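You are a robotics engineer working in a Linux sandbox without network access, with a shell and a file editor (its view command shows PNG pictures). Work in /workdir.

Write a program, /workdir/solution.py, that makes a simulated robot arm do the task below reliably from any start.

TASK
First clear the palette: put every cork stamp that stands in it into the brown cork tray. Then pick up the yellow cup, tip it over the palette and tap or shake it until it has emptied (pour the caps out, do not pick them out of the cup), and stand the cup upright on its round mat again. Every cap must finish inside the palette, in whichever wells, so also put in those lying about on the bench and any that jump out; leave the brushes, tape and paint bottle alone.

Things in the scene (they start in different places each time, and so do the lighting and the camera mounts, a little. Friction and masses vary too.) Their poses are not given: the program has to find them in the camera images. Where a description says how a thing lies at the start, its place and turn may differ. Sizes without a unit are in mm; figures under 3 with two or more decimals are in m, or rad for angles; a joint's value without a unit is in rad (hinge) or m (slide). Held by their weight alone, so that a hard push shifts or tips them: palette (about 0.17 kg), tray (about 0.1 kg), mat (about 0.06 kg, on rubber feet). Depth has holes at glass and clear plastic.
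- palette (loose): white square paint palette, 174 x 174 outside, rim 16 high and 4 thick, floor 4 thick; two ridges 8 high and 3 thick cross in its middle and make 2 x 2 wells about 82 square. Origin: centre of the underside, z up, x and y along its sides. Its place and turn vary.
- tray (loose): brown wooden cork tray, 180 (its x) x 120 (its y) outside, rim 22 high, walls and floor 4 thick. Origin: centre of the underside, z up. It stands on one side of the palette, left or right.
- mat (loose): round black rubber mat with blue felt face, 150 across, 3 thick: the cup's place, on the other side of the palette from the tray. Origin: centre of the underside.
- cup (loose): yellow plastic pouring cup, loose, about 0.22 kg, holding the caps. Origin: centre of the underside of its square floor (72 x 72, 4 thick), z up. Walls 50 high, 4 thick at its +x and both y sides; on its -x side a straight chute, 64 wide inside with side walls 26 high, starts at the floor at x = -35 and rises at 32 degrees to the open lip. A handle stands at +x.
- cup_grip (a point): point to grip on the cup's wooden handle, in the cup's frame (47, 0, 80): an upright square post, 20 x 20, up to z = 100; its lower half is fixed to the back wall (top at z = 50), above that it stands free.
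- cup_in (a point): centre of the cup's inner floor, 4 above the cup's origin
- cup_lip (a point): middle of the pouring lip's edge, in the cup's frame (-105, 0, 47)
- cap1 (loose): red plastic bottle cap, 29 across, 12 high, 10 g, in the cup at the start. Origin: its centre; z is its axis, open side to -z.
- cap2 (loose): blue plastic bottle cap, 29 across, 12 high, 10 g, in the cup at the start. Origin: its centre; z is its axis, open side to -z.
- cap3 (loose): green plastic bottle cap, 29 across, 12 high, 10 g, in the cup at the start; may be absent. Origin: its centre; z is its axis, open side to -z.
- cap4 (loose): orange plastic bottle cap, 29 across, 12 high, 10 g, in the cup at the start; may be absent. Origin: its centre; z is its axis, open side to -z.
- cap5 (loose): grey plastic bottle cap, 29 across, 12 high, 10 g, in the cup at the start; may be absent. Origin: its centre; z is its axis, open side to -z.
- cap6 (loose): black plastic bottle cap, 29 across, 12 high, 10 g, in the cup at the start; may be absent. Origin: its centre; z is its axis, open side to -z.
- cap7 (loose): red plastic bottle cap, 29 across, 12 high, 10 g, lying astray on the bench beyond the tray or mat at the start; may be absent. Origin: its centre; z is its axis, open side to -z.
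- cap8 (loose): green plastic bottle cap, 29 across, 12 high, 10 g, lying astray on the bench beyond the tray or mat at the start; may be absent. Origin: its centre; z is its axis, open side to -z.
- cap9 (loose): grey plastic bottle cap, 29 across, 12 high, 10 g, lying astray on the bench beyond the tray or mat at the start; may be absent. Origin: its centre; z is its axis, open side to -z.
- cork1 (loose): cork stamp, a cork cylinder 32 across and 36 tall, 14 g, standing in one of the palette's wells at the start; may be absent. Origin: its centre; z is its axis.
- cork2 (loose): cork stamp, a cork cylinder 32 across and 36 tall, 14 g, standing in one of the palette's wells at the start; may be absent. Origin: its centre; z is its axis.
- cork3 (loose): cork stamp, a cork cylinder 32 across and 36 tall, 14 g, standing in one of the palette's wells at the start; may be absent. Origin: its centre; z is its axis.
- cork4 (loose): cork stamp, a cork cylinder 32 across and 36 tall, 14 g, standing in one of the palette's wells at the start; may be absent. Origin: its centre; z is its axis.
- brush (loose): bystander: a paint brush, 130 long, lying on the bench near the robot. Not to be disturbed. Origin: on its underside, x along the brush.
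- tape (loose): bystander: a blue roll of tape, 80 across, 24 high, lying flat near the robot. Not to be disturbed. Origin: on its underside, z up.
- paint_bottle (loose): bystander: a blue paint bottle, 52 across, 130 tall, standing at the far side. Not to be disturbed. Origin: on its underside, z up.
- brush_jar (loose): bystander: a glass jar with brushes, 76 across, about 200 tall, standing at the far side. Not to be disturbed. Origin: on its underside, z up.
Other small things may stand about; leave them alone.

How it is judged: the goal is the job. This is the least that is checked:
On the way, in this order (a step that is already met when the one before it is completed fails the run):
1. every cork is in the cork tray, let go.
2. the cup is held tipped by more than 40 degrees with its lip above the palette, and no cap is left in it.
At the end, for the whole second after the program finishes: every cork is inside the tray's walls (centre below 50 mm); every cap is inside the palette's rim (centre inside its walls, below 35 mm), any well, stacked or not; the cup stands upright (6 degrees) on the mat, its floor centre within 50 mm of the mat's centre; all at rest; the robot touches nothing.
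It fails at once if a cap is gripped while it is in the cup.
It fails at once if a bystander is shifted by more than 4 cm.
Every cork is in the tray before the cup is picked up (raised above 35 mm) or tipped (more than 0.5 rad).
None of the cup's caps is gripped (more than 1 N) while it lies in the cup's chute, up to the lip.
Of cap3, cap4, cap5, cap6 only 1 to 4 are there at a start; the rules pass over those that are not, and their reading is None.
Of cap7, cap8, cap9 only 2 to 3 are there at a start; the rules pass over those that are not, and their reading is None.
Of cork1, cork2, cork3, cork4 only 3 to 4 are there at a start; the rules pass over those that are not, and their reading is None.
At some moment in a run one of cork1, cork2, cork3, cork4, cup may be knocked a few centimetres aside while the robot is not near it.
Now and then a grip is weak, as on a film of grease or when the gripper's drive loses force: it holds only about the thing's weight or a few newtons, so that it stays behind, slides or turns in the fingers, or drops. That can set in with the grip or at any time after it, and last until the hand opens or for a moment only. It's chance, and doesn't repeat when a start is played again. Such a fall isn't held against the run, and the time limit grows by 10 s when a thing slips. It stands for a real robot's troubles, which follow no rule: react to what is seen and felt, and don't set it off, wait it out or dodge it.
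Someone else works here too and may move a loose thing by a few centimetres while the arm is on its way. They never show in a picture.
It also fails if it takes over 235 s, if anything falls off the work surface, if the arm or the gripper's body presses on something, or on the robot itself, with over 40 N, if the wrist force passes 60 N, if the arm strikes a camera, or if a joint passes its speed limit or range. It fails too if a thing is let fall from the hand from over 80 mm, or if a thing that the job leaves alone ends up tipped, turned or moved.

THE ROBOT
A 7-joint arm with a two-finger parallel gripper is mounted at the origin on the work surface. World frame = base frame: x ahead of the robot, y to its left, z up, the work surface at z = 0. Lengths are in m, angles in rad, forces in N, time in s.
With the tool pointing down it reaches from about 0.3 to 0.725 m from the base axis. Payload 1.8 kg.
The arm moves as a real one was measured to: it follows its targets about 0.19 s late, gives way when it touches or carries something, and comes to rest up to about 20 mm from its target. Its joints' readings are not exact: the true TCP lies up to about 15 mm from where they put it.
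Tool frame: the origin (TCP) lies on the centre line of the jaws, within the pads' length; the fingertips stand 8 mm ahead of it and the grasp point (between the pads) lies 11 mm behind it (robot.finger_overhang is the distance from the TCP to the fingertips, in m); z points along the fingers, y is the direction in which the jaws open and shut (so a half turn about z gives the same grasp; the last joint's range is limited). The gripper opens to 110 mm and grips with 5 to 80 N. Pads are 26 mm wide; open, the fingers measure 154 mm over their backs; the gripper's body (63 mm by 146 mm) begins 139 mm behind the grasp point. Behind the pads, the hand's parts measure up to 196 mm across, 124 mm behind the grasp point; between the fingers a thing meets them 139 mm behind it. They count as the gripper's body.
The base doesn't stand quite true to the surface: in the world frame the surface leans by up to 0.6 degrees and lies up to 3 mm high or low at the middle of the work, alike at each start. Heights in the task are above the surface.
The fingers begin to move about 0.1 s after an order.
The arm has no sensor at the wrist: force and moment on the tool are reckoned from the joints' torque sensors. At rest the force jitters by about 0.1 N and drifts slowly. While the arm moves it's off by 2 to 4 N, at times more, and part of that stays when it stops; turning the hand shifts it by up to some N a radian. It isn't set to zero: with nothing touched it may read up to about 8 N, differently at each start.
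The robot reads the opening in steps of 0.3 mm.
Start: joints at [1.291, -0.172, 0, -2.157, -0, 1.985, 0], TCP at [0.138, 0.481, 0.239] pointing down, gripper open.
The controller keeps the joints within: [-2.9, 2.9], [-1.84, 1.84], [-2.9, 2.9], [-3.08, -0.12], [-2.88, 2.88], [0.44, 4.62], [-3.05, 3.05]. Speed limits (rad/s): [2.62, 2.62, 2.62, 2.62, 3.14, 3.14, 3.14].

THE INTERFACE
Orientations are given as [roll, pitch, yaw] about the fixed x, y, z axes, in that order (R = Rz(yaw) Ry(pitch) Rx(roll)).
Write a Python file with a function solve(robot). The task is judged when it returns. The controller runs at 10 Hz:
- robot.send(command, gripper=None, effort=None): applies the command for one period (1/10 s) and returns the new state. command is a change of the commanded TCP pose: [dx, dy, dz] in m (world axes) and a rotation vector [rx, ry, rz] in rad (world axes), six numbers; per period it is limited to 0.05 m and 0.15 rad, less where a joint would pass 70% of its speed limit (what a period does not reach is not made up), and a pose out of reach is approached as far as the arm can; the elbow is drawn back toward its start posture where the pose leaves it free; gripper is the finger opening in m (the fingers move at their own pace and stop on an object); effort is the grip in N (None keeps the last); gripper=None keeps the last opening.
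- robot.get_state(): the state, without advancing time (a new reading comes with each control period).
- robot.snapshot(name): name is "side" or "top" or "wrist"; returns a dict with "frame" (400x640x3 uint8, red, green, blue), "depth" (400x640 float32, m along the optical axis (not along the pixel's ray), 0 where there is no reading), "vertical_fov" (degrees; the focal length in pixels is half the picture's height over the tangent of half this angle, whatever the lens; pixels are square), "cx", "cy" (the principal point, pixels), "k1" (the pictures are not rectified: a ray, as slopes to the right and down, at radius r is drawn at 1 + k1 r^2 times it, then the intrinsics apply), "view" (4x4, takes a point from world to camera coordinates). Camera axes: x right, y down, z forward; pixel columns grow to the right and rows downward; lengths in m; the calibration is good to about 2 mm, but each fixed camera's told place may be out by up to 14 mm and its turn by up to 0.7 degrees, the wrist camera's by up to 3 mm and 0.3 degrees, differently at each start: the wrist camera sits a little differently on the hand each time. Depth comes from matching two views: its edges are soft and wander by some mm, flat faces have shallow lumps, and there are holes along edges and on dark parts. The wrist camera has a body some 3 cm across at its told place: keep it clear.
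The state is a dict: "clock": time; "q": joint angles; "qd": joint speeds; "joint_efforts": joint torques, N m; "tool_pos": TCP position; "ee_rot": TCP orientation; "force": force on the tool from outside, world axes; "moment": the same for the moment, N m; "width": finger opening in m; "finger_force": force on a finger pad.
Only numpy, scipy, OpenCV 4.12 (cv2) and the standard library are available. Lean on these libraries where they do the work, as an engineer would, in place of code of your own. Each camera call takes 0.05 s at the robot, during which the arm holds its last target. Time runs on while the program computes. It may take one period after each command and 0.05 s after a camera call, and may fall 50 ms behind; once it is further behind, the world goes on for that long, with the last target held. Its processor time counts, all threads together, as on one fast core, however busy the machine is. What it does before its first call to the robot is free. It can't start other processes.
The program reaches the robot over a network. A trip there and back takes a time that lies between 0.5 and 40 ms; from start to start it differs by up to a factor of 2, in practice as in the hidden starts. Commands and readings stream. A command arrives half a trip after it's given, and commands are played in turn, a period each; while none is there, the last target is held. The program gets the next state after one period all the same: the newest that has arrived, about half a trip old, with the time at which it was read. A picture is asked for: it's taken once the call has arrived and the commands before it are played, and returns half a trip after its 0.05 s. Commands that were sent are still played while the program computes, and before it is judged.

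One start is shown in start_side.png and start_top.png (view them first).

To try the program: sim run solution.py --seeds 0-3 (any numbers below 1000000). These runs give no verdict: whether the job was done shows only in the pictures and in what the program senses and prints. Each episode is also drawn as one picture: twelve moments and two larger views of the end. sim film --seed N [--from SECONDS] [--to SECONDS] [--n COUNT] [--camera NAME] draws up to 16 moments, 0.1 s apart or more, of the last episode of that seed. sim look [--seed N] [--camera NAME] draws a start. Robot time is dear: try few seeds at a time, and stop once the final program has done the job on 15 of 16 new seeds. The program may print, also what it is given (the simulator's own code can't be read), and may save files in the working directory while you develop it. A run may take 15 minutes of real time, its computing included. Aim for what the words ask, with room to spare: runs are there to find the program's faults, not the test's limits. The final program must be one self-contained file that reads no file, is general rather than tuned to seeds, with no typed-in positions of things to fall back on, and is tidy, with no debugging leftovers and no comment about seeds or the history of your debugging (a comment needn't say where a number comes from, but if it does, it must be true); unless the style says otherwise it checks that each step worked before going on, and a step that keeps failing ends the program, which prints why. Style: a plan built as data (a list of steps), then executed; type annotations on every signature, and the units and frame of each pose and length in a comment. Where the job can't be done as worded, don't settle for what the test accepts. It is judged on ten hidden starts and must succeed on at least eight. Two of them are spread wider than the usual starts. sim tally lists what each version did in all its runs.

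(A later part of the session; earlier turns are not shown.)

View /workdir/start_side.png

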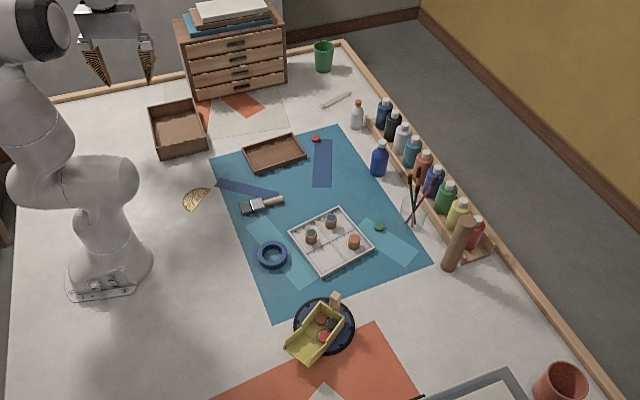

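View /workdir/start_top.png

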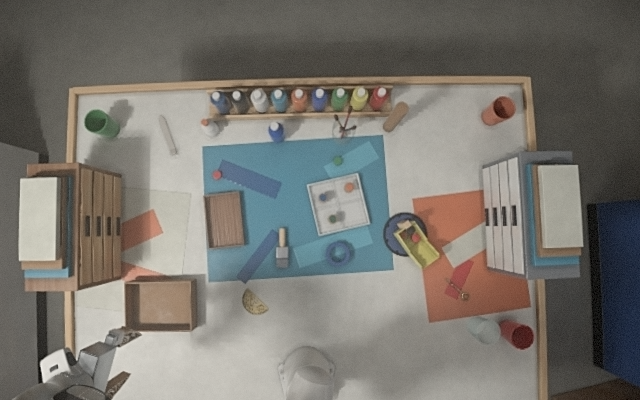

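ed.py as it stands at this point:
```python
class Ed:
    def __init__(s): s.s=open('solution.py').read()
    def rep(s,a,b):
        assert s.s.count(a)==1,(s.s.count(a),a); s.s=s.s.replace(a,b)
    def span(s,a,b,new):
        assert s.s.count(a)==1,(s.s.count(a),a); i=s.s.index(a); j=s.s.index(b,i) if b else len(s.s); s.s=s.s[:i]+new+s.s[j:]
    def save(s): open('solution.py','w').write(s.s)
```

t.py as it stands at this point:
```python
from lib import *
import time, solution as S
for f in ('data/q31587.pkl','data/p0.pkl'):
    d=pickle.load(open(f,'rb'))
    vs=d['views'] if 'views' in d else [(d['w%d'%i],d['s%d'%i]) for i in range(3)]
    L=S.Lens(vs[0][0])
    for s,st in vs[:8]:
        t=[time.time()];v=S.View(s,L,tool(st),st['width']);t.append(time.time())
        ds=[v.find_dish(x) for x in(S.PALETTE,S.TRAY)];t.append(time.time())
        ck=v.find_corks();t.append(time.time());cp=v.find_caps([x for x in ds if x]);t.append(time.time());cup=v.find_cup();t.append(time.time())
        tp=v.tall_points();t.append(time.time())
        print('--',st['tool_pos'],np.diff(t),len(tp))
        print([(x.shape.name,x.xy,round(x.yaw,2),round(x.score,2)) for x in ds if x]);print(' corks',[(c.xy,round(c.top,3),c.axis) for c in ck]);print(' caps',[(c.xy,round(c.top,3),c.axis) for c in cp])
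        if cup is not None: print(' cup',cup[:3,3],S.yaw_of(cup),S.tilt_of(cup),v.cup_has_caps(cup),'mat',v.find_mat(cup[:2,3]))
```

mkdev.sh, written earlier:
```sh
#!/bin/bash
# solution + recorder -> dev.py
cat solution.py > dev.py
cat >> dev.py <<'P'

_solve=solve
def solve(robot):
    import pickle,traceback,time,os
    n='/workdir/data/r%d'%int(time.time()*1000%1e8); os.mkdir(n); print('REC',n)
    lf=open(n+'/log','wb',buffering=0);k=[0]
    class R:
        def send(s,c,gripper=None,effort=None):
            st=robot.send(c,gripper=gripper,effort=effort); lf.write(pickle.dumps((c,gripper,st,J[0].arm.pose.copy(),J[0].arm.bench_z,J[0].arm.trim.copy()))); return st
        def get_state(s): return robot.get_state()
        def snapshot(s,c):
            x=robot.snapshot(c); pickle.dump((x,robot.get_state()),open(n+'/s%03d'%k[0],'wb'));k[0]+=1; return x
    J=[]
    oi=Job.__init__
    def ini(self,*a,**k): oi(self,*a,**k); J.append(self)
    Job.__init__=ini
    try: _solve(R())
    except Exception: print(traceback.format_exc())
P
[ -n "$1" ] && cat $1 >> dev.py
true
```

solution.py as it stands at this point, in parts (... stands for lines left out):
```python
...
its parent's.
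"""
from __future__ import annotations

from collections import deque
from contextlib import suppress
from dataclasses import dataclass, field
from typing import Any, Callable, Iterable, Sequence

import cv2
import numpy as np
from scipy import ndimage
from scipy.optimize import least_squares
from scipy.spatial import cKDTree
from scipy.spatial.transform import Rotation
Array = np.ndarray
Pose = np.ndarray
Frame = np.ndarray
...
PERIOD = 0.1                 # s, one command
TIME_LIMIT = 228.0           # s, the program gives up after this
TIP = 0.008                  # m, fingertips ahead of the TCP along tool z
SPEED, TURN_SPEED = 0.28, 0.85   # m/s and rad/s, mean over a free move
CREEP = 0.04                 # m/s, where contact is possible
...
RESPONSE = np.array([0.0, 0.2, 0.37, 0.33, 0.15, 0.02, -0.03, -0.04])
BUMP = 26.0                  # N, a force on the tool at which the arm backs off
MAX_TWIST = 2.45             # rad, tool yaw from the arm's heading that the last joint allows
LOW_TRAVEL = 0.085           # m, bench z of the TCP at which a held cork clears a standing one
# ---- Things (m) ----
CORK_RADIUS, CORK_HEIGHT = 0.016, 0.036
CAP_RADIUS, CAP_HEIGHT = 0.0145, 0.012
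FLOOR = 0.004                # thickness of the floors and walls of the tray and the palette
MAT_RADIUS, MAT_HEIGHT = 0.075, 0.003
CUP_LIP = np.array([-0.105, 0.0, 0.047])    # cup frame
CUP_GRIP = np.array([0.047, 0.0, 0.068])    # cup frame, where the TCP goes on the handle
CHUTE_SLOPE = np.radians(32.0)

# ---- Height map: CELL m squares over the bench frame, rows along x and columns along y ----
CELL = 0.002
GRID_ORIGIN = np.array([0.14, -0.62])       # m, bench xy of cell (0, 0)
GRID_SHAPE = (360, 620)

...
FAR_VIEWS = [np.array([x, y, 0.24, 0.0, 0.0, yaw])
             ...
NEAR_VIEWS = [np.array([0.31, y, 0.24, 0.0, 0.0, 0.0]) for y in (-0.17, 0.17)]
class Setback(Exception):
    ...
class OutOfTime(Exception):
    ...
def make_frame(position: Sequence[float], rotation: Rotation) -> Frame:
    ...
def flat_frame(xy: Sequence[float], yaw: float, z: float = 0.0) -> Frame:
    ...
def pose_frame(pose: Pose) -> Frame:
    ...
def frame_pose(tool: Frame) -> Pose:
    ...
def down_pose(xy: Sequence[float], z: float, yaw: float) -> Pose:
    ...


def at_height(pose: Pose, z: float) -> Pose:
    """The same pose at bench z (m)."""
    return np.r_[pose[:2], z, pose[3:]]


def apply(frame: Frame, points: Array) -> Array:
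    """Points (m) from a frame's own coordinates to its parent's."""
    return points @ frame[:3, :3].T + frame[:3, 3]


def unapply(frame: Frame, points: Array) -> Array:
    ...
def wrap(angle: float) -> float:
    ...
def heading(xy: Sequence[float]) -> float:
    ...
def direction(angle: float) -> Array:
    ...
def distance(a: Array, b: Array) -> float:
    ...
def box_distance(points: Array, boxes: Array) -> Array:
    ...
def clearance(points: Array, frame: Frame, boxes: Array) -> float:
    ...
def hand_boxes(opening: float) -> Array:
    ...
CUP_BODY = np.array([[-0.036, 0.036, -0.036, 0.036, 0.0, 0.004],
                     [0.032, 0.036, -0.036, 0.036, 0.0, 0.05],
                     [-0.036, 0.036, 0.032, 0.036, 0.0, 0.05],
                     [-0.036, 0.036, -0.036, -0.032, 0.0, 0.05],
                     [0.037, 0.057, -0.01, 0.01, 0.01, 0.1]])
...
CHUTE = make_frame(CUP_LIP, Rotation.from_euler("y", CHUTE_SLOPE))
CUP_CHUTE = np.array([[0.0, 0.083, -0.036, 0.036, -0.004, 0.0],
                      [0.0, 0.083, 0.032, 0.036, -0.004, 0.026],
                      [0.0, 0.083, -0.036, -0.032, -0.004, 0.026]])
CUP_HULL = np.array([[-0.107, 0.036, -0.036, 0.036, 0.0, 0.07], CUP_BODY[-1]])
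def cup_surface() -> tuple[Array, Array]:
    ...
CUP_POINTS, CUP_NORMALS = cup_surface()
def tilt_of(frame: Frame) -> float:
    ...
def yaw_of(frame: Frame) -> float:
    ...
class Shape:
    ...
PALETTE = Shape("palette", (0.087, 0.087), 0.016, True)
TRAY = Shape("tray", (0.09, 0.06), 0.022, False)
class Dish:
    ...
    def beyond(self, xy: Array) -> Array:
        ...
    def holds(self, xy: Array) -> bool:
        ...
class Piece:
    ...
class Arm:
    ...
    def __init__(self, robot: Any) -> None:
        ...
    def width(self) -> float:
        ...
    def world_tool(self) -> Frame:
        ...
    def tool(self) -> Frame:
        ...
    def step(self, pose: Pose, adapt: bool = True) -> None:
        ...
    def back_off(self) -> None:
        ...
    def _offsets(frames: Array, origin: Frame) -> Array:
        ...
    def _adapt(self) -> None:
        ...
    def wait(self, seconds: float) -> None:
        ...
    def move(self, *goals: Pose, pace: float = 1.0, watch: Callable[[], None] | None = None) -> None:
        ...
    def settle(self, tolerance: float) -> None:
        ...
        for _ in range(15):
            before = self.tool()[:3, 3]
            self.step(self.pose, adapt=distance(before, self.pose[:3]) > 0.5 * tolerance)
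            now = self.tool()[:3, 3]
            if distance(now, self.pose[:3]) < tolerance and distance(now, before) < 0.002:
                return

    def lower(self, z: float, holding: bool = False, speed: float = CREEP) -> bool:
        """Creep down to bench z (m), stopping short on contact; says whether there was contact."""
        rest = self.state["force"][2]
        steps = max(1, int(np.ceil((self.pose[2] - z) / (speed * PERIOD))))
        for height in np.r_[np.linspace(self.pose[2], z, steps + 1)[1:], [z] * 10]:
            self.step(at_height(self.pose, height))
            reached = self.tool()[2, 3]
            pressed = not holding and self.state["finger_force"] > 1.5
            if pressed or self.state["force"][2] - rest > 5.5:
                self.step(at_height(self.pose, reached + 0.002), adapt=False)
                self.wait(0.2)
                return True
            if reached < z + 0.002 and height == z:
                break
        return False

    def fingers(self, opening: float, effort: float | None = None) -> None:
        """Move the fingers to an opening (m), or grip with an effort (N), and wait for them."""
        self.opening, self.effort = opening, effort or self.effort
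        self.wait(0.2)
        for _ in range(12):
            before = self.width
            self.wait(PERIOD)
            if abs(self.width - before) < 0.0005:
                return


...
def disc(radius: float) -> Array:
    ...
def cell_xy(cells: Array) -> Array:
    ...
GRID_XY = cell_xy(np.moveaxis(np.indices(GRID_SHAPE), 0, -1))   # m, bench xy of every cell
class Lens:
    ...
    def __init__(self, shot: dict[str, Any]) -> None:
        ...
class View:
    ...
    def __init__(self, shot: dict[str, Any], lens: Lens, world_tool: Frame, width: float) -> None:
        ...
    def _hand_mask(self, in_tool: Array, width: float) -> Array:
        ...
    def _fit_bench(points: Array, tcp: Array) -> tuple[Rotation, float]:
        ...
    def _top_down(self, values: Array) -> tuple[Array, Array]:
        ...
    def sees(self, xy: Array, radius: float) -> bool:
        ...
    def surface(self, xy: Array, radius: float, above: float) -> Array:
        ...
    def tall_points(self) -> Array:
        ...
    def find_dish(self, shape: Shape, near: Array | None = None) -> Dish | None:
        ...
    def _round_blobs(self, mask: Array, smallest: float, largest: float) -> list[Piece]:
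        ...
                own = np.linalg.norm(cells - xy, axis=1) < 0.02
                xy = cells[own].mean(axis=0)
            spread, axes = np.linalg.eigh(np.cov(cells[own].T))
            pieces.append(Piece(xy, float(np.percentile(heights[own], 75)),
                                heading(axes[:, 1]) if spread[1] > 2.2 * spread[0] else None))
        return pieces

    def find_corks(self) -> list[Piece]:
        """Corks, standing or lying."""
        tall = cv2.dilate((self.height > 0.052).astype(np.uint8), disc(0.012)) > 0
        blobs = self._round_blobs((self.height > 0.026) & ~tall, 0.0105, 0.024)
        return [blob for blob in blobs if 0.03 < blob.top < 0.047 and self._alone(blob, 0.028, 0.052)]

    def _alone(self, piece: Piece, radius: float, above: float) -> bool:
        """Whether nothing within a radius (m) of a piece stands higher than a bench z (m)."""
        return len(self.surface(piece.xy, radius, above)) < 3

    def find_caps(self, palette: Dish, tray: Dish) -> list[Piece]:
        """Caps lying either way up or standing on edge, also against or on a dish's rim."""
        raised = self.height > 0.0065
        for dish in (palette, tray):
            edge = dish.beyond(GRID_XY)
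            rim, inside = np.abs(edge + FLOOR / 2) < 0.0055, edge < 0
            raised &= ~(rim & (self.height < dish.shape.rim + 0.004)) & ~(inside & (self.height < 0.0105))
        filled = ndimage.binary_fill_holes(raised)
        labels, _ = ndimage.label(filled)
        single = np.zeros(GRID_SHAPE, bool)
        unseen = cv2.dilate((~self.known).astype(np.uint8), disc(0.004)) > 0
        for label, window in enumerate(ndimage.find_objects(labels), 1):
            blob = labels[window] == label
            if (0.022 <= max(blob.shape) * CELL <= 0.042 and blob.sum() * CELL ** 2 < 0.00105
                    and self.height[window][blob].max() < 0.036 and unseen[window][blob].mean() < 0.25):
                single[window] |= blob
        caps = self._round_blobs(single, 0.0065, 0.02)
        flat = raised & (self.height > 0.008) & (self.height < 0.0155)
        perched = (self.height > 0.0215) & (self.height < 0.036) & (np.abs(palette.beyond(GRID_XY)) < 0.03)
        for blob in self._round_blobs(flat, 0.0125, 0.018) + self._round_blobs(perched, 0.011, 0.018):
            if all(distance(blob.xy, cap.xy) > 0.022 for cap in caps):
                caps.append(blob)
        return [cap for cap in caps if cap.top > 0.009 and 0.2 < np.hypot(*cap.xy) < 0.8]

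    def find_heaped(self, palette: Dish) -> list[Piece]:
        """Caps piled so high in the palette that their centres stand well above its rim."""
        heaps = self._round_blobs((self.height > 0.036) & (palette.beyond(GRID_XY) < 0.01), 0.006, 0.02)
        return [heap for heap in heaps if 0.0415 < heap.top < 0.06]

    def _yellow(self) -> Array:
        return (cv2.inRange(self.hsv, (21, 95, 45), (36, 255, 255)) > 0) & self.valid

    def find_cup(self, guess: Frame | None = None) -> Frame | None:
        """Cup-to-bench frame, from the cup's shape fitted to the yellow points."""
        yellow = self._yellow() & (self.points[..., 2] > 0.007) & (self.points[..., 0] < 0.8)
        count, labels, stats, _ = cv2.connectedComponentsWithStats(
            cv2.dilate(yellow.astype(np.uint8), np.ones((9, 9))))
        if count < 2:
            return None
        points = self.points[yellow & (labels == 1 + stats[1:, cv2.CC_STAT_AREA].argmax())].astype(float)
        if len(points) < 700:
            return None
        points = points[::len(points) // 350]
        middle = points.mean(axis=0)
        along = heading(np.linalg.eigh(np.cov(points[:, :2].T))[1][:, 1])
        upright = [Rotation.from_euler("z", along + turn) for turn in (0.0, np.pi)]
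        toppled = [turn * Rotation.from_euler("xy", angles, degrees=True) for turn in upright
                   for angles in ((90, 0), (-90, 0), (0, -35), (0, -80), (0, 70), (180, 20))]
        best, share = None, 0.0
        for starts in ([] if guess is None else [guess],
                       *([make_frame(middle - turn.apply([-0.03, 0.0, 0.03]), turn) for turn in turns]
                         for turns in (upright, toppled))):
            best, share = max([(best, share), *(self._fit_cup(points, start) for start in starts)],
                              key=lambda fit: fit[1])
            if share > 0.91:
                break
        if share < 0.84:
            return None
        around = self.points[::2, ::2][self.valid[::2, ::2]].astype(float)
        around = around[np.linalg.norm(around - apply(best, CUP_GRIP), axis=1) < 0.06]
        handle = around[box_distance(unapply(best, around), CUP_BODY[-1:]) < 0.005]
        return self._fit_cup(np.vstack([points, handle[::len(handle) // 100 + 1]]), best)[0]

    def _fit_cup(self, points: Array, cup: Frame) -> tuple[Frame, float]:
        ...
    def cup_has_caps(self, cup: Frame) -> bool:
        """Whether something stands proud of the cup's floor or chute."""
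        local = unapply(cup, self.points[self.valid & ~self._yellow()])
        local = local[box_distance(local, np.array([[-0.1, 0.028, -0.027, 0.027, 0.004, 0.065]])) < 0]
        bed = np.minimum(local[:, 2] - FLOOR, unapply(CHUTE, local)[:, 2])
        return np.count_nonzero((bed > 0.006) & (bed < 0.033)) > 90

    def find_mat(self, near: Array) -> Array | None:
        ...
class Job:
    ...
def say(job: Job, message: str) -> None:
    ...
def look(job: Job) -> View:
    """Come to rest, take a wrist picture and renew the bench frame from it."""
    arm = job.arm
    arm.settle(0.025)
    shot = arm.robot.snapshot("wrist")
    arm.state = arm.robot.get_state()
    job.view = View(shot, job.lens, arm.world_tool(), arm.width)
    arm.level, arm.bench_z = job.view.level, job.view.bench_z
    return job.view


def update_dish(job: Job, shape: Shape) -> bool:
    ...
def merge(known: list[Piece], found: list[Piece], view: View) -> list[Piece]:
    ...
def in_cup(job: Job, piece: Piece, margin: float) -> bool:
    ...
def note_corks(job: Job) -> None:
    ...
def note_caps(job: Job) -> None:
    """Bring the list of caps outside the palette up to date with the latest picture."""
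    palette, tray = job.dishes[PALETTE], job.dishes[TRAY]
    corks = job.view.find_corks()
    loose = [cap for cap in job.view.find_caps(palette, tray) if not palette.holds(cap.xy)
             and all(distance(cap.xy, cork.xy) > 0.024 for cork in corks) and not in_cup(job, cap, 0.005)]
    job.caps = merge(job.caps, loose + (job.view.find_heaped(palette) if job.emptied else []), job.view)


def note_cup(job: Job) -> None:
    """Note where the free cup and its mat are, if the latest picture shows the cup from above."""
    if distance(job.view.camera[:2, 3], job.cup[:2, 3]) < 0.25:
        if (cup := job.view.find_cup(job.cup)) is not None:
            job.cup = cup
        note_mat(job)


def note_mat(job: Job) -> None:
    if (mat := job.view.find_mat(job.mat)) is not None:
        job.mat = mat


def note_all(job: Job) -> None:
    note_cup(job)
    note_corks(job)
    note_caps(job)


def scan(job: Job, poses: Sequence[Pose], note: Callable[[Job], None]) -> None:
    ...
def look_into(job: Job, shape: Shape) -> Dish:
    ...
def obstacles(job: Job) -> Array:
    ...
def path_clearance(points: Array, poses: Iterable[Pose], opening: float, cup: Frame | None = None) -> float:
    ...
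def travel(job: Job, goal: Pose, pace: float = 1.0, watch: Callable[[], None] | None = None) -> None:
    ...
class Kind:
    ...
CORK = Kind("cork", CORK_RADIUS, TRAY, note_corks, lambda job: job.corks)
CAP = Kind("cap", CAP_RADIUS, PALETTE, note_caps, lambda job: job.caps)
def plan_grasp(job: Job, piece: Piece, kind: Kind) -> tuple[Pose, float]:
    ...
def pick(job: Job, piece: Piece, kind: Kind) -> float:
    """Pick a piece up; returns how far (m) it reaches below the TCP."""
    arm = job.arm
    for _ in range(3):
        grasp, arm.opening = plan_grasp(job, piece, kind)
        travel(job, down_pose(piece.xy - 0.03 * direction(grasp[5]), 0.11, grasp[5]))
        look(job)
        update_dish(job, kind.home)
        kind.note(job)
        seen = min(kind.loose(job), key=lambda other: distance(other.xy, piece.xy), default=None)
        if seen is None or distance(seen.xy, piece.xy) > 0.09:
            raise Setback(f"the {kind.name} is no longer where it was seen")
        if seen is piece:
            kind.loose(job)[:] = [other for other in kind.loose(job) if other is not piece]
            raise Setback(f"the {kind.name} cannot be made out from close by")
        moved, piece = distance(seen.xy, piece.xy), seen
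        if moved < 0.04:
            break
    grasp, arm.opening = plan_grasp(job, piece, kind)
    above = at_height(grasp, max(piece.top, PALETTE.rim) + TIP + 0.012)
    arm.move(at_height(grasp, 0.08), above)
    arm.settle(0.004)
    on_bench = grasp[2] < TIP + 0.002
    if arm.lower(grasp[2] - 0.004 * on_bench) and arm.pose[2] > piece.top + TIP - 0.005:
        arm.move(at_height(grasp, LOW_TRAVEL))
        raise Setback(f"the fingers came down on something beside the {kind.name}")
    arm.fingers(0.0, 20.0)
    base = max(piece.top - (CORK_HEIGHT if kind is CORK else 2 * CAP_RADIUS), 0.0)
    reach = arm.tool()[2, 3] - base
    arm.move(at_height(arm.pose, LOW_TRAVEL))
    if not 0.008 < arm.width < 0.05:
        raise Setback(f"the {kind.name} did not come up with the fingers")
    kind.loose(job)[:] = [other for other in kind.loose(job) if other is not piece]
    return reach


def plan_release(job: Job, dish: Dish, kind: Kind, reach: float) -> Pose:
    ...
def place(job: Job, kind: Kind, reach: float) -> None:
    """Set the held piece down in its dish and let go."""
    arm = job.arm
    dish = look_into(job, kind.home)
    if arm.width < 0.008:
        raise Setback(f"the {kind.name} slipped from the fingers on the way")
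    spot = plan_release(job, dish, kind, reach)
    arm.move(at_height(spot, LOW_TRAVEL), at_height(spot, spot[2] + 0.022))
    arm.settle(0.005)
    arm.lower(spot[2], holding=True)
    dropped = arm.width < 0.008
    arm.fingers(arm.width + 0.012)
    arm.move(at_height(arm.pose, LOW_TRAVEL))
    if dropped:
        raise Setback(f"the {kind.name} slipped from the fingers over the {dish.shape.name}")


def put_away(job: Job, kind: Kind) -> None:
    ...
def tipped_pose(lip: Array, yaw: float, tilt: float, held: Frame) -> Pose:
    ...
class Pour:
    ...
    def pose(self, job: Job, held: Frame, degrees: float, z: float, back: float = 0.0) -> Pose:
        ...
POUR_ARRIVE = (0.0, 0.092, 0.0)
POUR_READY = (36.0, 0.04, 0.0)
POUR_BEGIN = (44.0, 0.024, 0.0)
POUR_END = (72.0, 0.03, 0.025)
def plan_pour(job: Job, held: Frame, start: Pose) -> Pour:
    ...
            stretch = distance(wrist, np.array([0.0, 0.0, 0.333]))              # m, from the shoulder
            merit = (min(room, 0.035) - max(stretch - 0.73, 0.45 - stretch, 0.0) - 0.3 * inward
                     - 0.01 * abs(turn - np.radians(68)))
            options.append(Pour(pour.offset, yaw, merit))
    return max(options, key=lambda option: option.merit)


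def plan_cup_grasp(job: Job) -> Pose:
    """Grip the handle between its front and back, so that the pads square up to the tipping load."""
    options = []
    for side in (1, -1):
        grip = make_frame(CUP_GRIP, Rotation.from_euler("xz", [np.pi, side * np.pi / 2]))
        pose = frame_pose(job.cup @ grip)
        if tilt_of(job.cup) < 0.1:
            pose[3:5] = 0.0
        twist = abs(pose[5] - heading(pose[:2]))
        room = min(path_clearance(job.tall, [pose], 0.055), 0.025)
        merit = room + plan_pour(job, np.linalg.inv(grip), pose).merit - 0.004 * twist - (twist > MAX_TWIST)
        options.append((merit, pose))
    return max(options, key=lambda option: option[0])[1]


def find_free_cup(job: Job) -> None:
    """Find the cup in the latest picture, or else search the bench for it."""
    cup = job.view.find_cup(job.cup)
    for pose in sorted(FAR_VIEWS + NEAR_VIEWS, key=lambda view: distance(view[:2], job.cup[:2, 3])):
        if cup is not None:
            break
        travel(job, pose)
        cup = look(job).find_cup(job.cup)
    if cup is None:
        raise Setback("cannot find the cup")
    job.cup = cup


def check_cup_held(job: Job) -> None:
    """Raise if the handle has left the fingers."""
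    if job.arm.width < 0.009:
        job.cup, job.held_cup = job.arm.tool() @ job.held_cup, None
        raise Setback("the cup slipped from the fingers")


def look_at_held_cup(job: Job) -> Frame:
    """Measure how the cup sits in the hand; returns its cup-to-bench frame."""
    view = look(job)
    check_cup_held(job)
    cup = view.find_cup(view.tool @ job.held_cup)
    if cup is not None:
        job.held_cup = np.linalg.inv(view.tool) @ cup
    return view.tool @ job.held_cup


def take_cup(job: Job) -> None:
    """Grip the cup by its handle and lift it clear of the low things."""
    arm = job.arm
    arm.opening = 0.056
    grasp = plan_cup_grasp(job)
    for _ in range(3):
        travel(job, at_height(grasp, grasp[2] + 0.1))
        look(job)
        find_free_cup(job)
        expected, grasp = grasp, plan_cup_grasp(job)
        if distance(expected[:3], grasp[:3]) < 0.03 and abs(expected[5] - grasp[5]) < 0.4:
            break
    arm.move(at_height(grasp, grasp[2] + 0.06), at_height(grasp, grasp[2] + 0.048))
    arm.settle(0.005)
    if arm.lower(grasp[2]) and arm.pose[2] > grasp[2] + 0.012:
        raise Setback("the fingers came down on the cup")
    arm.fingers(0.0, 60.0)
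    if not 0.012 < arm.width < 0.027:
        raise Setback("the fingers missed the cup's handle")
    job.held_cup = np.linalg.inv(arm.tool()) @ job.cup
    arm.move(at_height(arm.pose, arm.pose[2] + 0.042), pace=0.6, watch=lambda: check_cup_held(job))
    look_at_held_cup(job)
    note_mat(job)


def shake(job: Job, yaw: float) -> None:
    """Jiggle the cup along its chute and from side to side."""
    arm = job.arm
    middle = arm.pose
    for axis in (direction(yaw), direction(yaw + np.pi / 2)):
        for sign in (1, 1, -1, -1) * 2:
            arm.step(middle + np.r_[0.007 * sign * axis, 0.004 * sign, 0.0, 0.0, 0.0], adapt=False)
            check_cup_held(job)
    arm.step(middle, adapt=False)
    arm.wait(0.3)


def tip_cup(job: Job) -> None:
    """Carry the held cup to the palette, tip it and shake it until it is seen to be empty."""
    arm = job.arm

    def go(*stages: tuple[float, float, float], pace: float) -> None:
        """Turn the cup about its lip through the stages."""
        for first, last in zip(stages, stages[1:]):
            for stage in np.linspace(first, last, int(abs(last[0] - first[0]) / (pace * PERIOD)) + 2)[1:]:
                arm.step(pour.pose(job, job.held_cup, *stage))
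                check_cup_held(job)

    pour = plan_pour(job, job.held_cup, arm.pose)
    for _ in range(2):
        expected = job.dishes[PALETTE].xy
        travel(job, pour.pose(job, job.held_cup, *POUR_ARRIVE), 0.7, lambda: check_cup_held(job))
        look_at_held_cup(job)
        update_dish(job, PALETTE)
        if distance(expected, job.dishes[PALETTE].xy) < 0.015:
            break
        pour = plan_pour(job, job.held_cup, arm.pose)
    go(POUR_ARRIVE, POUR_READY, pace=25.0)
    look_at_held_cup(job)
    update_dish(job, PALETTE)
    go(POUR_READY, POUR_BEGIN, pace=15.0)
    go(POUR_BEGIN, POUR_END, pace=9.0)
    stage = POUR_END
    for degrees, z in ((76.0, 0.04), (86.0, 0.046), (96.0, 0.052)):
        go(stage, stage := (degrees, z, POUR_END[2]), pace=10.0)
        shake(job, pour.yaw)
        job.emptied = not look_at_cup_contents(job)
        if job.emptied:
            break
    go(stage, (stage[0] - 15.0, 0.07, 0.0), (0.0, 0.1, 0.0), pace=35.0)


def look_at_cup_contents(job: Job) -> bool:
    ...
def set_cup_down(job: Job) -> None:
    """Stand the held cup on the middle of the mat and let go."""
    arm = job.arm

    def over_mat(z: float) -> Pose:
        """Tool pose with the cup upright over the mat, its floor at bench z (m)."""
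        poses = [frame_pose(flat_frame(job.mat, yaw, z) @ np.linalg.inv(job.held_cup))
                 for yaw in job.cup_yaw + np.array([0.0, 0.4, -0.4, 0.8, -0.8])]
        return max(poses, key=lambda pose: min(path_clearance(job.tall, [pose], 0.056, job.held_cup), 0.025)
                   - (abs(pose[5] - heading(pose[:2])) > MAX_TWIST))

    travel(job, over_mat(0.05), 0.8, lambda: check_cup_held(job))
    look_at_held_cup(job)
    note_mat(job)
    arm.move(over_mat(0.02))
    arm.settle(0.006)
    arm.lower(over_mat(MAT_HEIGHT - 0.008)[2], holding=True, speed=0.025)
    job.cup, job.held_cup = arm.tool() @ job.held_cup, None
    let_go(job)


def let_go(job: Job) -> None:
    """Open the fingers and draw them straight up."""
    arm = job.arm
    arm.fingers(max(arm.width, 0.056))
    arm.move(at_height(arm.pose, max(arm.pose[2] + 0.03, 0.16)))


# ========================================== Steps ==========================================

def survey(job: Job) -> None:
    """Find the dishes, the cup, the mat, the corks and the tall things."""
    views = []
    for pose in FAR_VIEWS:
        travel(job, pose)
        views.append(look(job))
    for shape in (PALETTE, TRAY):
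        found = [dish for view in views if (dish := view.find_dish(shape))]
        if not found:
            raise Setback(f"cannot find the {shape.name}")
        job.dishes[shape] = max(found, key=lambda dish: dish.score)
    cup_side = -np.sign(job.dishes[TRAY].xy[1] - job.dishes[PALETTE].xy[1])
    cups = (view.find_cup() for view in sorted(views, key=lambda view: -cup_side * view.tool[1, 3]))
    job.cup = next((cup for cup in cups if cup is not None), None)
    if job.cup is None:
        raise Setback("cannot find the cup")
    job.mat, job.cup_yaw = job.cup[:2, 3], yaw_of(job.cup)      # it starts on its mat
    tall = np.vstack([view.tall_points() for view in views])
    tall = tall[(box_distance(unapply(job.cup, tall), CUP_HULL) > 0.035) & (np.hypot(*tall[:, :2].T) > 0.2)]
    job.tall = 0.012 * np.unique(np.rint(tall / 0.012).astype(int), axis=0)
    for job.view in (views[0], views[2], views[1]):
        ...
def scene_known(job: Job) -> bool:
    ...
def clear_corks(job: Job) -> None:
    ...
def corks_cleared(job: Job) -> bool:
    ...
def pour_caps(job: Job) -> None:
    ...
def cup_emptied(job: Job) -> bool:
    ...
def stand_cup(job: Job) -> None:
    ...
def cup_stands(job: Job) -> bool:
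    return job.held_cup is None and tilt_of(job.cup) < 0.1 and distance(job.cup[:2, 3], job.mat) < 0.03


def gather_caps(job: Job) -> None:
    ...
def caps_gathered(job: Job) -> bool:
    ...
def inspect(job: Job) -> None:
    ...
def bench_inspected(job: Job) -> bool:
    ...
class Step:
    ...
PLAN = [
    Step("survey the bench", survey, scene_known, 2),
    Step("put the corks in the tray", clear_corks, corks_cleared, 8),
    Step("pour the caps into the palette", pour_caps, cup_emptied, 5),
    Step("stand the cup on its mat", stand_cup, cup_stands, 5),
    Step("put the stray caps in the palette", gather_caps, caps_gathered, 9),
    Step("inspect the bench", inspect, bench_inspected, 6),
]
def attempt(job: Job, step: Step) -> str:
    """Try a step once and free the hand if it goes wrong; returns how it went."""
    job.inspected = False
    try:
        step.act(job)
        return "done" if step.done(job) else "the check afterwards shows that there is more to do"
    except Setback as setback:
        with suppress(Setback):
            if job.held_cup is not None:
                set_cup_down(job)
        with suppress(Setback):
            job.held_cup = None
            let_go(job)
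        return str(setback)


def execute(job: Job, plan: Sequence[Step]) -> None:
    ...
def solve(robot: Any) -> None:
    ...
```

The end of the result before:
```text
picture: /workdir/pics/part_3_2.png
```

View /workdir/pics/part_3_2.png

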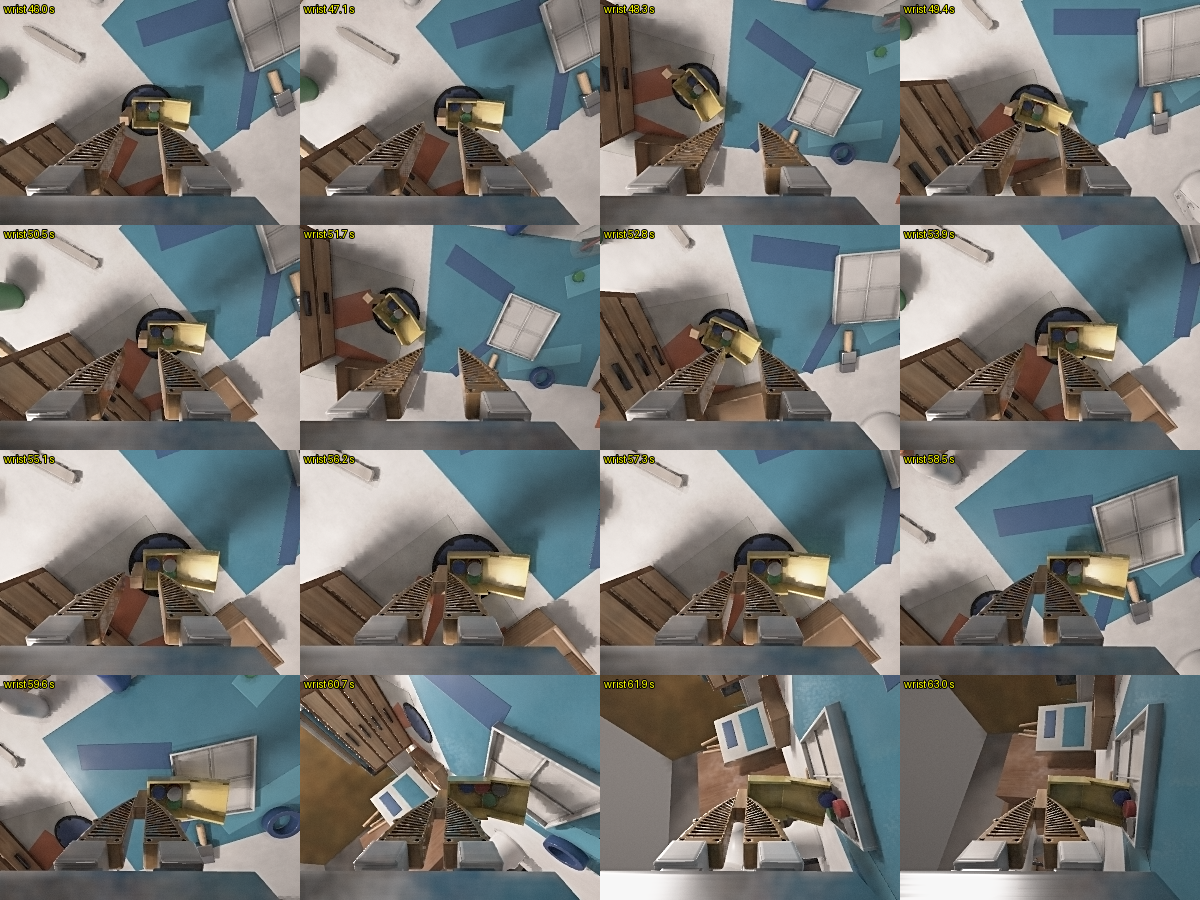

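```bash
cd /workdir; python3 - <<'E'
from ed import Ed
e=Ed()
e.span("    def lower(","    def fingers(",'''    def creep(self, goal: Pose, holding: bool = False, speed: float = CREEP) -> float:
        """Creep down to a pose, stopping on contact; returns how far (m) short of it the TCP is."""
        start, rest = self.pose, self.state["force"][2]
        length = max(distance(goal[:3], start[:3]), 1e-6)
        steps = int(np.ceil(length / (speed * PERIOD)))
        short = length
        for share in np.r_[np.linspace(0.0, 1.0, steps + 1)[1:], np.ones(10)]:
            self.step(start + share * (goal - start))
            short = float((goal[:3] - self.tool()[:3, 3]) @ (goal[:3] - start[:3]) / length)
            pressed = not holding and self.state["finger_force"] > 1.5
            if pressed or self.state["force"][2] - rest > 5.5:
                self.step(goal + (short + 0.002) / length * (start - goal), adapt=False)
                self.wait(0.2)
                break
            if short < 0.002 and share == 1.0:
                break
        return short

''')
e.rep('''def apply(''','''def backed(pose: Pose, length: float) -> Pose:
    """The same pose drawn back along the fingers by a length (m)."""
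    return np.r_[pose[:3] - length * pose_frame(pose)[:3, 2], pose[3:]]


def apply(''')
e.rep("    if arm.lower(grasp[2] - 0.004 * on_bench) and arm.pose[2] > piece.top + TIP - 0.005:",
      "    arm.creep(at_height(grasp, grasp[2] - 0.004 * on_bench))\n    if arm.tool()[2, 3] - TIP > piece.top - 0.005:")
e.rep("arm.lower(spot[2], holding=True)","arm.creep(spot, holding=True)")
e.rep("arm.lower(over_mat(MAT_HEIGHT - 0.008)[2], holding=True, speed=0.025)","arm.creep(at_height(arm.pose, arm.pose[2] - 0.02 + MAT_HEIGHT - 0.006), holding=True, speed=0.025)")
# perception
e.span("    def find_corks","    def find_caps",'''    def find_corks(self) -> list[Piece]:
        """Corks, standing or lying: free-standing knobs of the right size, away from the cup."""
        high = self.height > 0.026
        corks = []
        for blob in self._round_blobs(high, 0.0105, 0.022):
            radius = np.linalg.norm(GRID_XY - blob.xy, axis=-1)
            if (0.03 < blob.top < 0.047 and np.count_nonzero(self.height[radius < 0.03] > 0.052) < 3
                    and high[(radius > 0.024) & (radius < 0.03)].mean() < 0.4 and not self._at_cup(blob, 0.008)):
                corks.append(blob)
        return corks

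    def _at_cup(self, piece: Piece, margin: float) -> bool:
        """Whether a piece lies within a margin (m) of the outline of the cup's yellow parts."""
        if len(self.cup_points) < 50:
            return False
        outline = cv2.convexHull(np.float32(1000 * self.cup_points[:, :2]))     # mm, bench xy
        return cv2.pointPolygonTest(outline, tuple(1000 * piece.xy), True) > -1000 * margin

''')
e.rep("return [cap for cap in caps if cap.top > 0.009 and 0.2 < np.hypot(*cap.xy) < 0.8]",
      "return [cap for cap in caps if cap.top > 0.009 and not self._at_cup(cap, 0.003)]")
e.span("    def _yellow(","        points = points[::len",'''    @cached_property
    def yellow(self) -> Array:
        return (cv2.inRange(self.hsv, (21, 95, 45), (36, 255, 255)) > 0) & self.valid

    @cached_property
    def cup_points(self) -> Array:
        """Points (m, bench frame) on the largest raised yellow thing, and on glints within it."""
        x, y, z = np.moveaxis(self.points, -1, 0)
        raised = (z > 0.007) & (z < 0.3) & (x < 0.8) & (np.abs(y) < 0.6)
        yellow = self.yellow & raised
        count, labels, stats, _ = cv2.connectedComponentsWithStats(
            cv2.dilate(yellow.astype(np.uint8), np.ones((9, 9))))
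        if count < 2:
            return np.zeros((0, 3))
        points = self.points[yellow & (labels == 1 + stats[1:, cv2.CC_STAT_AREA].argmax())]
        pale = (cv2.inRange(self.hsv, (19, 35, 130), (38, 255, 255)) > 0) | (self.hsv[..., 2] > 225)
        glints = self.points[pale & self.valid & raised & ~yellow & (z > 0.02)]
        gaps = cKDTree(points[::10]).query(glints, distance_upper_bound=0.035)[0]
        return np.vstack([points, glints[gaps < 0.035]]).astype(float)

    def find_cup(self, guess: Frame | None = None, search: bool = True) -> Frame | None:
        """Cup-to-bench frame, fitted from a guess and, if that fails and search is set, from scratch."""
        points = self.cup_points
        if len(points) < 700:
            return None
''')
e.rep("if share > 0.91:","if share > 0.9 or not search:")
e.rep("if share < 0.84:","if share < 0.82:")
e.rep("~self._yellow()","~self.yellow")
e.rep("from typing","from functools import cached_property\nfrom typing")
e.rep("    arm.level, arm.bench_z = job.view.level, job.view.bench_z\n","    arm.level, arm.bench_z = job.view.level, job.view.bench_z\n    note_cup(job)\n")
e.span("def note_cup(","def note_mat",'''def note_cup(job: Job) -> None:
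    """Note where the free cup is, if the latest picture shows it from above."""
    if job.cup is None or job.held_cup is not None or distance(job.view.camera[:2, 3], job.cup[:2, 3]) > 0.3:
        return
    if (cup := job.view.find_cup(job.cup, search=False)) is not None:
        job.cup = cup


''')
e.rep("    note_cup(job)\n    note_corks(job)","    note_mat(job)\n    note_corks(job)")
e.rep("    if (mat := job.view.find_mat(job.mat)) is not None:","    if distance(job.view.camera[:2, 3], job.mat) < 0.25 and (mat := job.view.find_mat(job.mat)) is not None:")
e.rep("and not in_cup(job, cap, 0.005)]","and not in_cup(job, cap, 0.003)\n             and 0.22 < np.hypot(*cap.xy) < 0.79]")
e.span("def plan_cup_grasp","def find_free_cup",'''def plan_cup_grasp(job: Job) -> Pose:
    """Grip the handle between its front and back, so that the pads square up to the tipping load.

    The fingers run along the handle, or slant across it if the cup lies on its side.
    """
    options = []
    for side, slant in product((1, -1), (0.0, 1.0, -1.0)):
        grip = make_frame(CUP_GRIP + [0.0, 0.0, 0.008 * abs(slant)],
                          Rotation.from_euler("yxz", [slant, np.pi, side * np.pi / 2]))
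        lean = np.pi - tilt_of(job.cup @ grip)      # rad, of the fingers from straight down
        if lean > 0.85:
            continue
        pose = frame_pose(job.cup @ grip)
        twist = abs(pose[5] - heading(pose[:2]))
        merit = min(path_clearance(job.tall, [pose], HANDLE_OPENING), 0.025) - 0.004 * twist
        merit += -0.5 if slant else plan_pour(job, np.linalg.inv(grip), pose).merit
        options.append((merit - (twist > MAX_TWIST), pose))
    if not options:
        raise Setback("the cup lies so that its handle cannot be gripped")
    return max(options, key=lambda option: option[0])[1]


''')
e.rep("from typing","from itertools import product\nfrom typing")
e.rep("CHUTE_SLOPE = np","HANDLE_OPENING = 0.056       # finger opening for going down round the handle\nCHUTE_SLOPE = np")
e.span("def check_cup_held","def shake(",'''def check_cup_held(job: Job) -> None:
    """Raise if the handle has left the fingers."""
    if job.arm.width < 0.009:
        cup = job.arm.tool() @ job.held_cup
        job.cup, job.held_cup = flat_frame(cup[:2, 3], yaw_of(cup)), None
        raise Setback("the cup slipped from the fingers")


def look_at_held_cup(job: Job) -> Frame:
    """Measure how the cup sits in the hand; returns its cup-to-bench frame."""
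    view = look(job)
    check_cup_held(job)
    cup = view.find_cup(view.tool @ job.held_cup)
    if cup is not None:
        held = np.linalg.inv(view.tool) @ cup
        handle = apply(held, np.array([0.047, 0.0, 0.09]))      # m, tool frame
        if np.linalg.norm(handle) < 0.04 and held[1, 0] * job.held_cup[1, 0] > 0.6:
            job.held_cup = held
    return view.tool @ job.held_cup


def check_grip_square(job: Job) -> None:
    """Raise unless the handle lies along the fingers and well between them, as pouring needs."""
    look_at_held_cup(job)
    if job.held_cup[2, 2] > -np.cos(0.2) or np.linalg.norm(apply(job.held_cup, CUP_GRIP)) > 0.017:
        raise Setback("the cup is askew in the fingers")


def take_cup(job: Job) -> None:
    """Grip the cup by its handle and lift it clear of the low things."""
    arm = job.arm
    arm.opening = HANDLE_OPENING
    grasp = plan_cup_grasp(job)
    for _ in range(3):
        travel(job, backed(grasp, 0.1))
        look(job)
        find_free_cup(job)
        expected, grasp = grasp, plan_cup_grasp(job)
        if distance(expected[:3], grasp[:3]) < 0.03 and distance(expected[3:], grasp[3:]) < 0.4:
            break
    else:
        raise Setback("the cup is not seen in the same place twice")
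    arm.move(backed(grasp, 0.06), backed(grasp, 0.048))
    arm.settle(0.005)
    if arm.creep(grasp) > 0.012:
        raise Setback("the fingers came down on the cup")
    arm.fingers(0.0, 60.0)
    if not 0.012 < arm.width < 0.027:
        raise Setback("the fingers missed the cup's handle")
    job.held_cup = np.linalg.inv(arm.tool()) @ job.cup
    arm.move(at_height(arm.pose, max(arm.pose[2] + 0.045, 0.115)), pace=0.6, watch=lambda: check_cup_held(job))
    look_at_held_cup(job)
    note_mat(job)


''')
e.rep('''    pour = plan_pour(job, job.held_cup, arm.pose)
    for _ in range(2):''','''    check_grip_square(job)
    pour = plan_pour(job, job.held_cup, arm.pose)
    for _ in range(2):''')
e.rep("        look_at_held_cup(job)\n        update_dish(job, PALETTE)","        look_at_held_cup(job)\n        check_grip_square(job)\n        update_dish(job, PALETTE)")
e.rep("    look_at_held_cup(job)\n    update_dish(job, PALETTE)","    look_at_held_cup(job)\n    check_grip_square(job)\n    update_dish(job, PALETTE)")
e.rep('''as pouring needs."""
    look_at_held_cup(job)
''','''as pouring needs."""
''')
e.rep("[pose], 0.056, job.held_cup)","[pose], HANDLE_OPENING, job.held_cup)")
e.span("def let_go","# ========================================== Steps",'''def let_go(job: Job) -> None:
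    """Open the fingers, draw them back and rise above the cup's height."""
    arm = job.arm
    arm.fingers(max(arm.width, HANDLE_OPENING))
    clear = backed(arm.pose, 0.05)
    arm.move(clear, at_height(clear, max(clear[2], 0.165)))


def free_hand(job: Job) -> None:
    """After a setback, set down whatever is held and get clear."""
    arm = job.arm
    with suppress(Setback):
        if job.held_cup is not None:
            set_cup_down(job)
            return
    with suppress(Setback):
        if arm.opening == 0.0 and arm.width > 0.008 and arm.pose[2] > 0.03:
            arm.creep(at_height(arm.pose, 0.02), holding=True)
    if job.held_cup is not None:
        job.cup, job.held_cup = arm.tool() @ job.held_cup, None
    with suppress(Setback):
        let_go(job)


''')
e.span("        with suppress(Setback):\n            if job.held_cup is not None:\n                set_cup","        return str(setback)","        free_hand(job)\n")
e.rep("tilt_of(job.cup) < 0.1 and distance(job.cup[:2, 3], job.mat) < 0.03","tilt_of(job.cup) < 0.08 and distance(job.cup[:2, 3], job.mat) < 0.035")
e.save()
E
./mkdev.sh; python3 t.py 2>&1 | tail -3;  time sim run dev.py --seeds 2-4
```

```text
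    ck=v.find_corks();t.append(time.time());cp=v.find_caps([x for x in ds if x]);t.append(time.time());cup=v.find_cup();t.append(time.time())
                                               ~~~~~~~~~~~^^^^^^^^^^^^^^^^^^^^^^
TypeError: View.find_caps() missing 1 required positional argument: 'tray'
seed 2: ran (110.72 s, 4.26 s of it while the program computed)
  peaks (forces smoothed over 0.04 s; joint_speed as a share of its limit): {'wrist_N': 6.77, 'joint_speed': 0.52}; upsets: ['tray was moved 19 mm at 12.4 s', 'cup knocked at 71.0 s']
  printed:
    REC /workdir/data/r21269561
    [  5.5 s] survey the bench: done
    [ 17.4 s] put a cork in the tray
    [ 28.9 s] put a cork in the tray
    [ 41.2 s] put a cork in the tray
    [ 44.8 s] put the corks in the tray: done
    [ 64.0 s] pour the caps into the palette: done
    [ 69.9 s] stand the cup on its mat: done
    [ 83.0 s] put a cap in the palette
    [ 93.9 s] put a cap in the palette
    [ 93.9 s] put the stray caps in the palette: done
    [103.3 s] inspect the bench: done
    [106.7 s] stand the cup on its mat: the cup lies so that its handle cannot be gripped
    [107.6 s] stand the cup on its mat: the cup lies so that its handle cannot be gripped
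    [108.5 s] stand the cup on its mat: the cup lies so that its handle cannot be gripped
    [109.4 s] stand the cup on its mat: the cup lies so that its handle cannot be gripped
    [109.4 s] giving up after 5 tries to stand the cup on its mat; the last: the cup lies so that its handle cannot be gripped
seed 3: ran (122.45 s, 4.59 s of it while the program computed)
  peaks (forces smoothed over 0.04 s; joint_speed as a share of its limit): {'wrist_N': 3.85, 'joint_speed': 0.57}; upsets: ['tray was moved 25 mm at 4.8 s', 'cup knocked at 28.8 s']
  printed:
    REC /workdir/data/r21269510
    [  5.5 s] survey the bench: done
    [ 17.1 s] put a cork in the tray
    [ 27.1 s] put a cork in the tray
    [ 37.6 s] put a cork in the tray
    [ 40.5 s] put the corks in the tray: done
    [ 71.5 s] pour the caps into the palette: done
    [ 82.3 s] stand the cup on its mat: done
    [ 94.0 s] put a cap in the palette
    [101.3 s] put the stray caps in the palette: the cap did not come up with the fingers
    [111.2 s] put a cap in the palette
    [111.2 s] put the stray caps in the palette: done
    [120.9 s] inspect the bench: done
    [120.9 s] the job is done
seed 4: ran (105.08 s, 3.28 s of it while the program computed)
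  peaks (forces smoothed over 0.04 s; joint_speed as a share of its limit): {'wrist_N': 1.95, 'joint_speed': 0.39}
  printed:
    REC /workdir/data/r21269768
    [  5.5 s] survey the bench: done
    [ 16.7 s] put a cork in the tray
    [ 26.9 s] put a cork in the tray
    [ 37.3 s] put a cork in the tray
    [ 40.3 s] put the corks in the tray: done
    [ 52.7 s] pour the caps into the palette: the cup is not seen in the same place twice
    [ 65.5 s] pour the caps into the palette: the cup is not seen in the same place twice
    [ 78.3 s] pour the caps into the palette: the cup is not seen in the same place twice
    [ 91.0 s] pour the caps into the palette: the cup is not seen in the same place twice
    [103.8 s] pour the caps into the palette: the cup is not seen in the same place twice
    [103.8 s] giving up after 5 tries to pour the caps into the palette; the last: the cup is not seen in the same place twice
seed 2 drawn, picture: /workdir/pics/film_11_2.png
seed 3 drawn, picture: /workdir/pics/film_11_3.png
seed 4 drawn, picture: /workdir/pics/film_11_4.png
3 run

real	2m33.147s
user	0m0.024s
sys	0m0.008s
```

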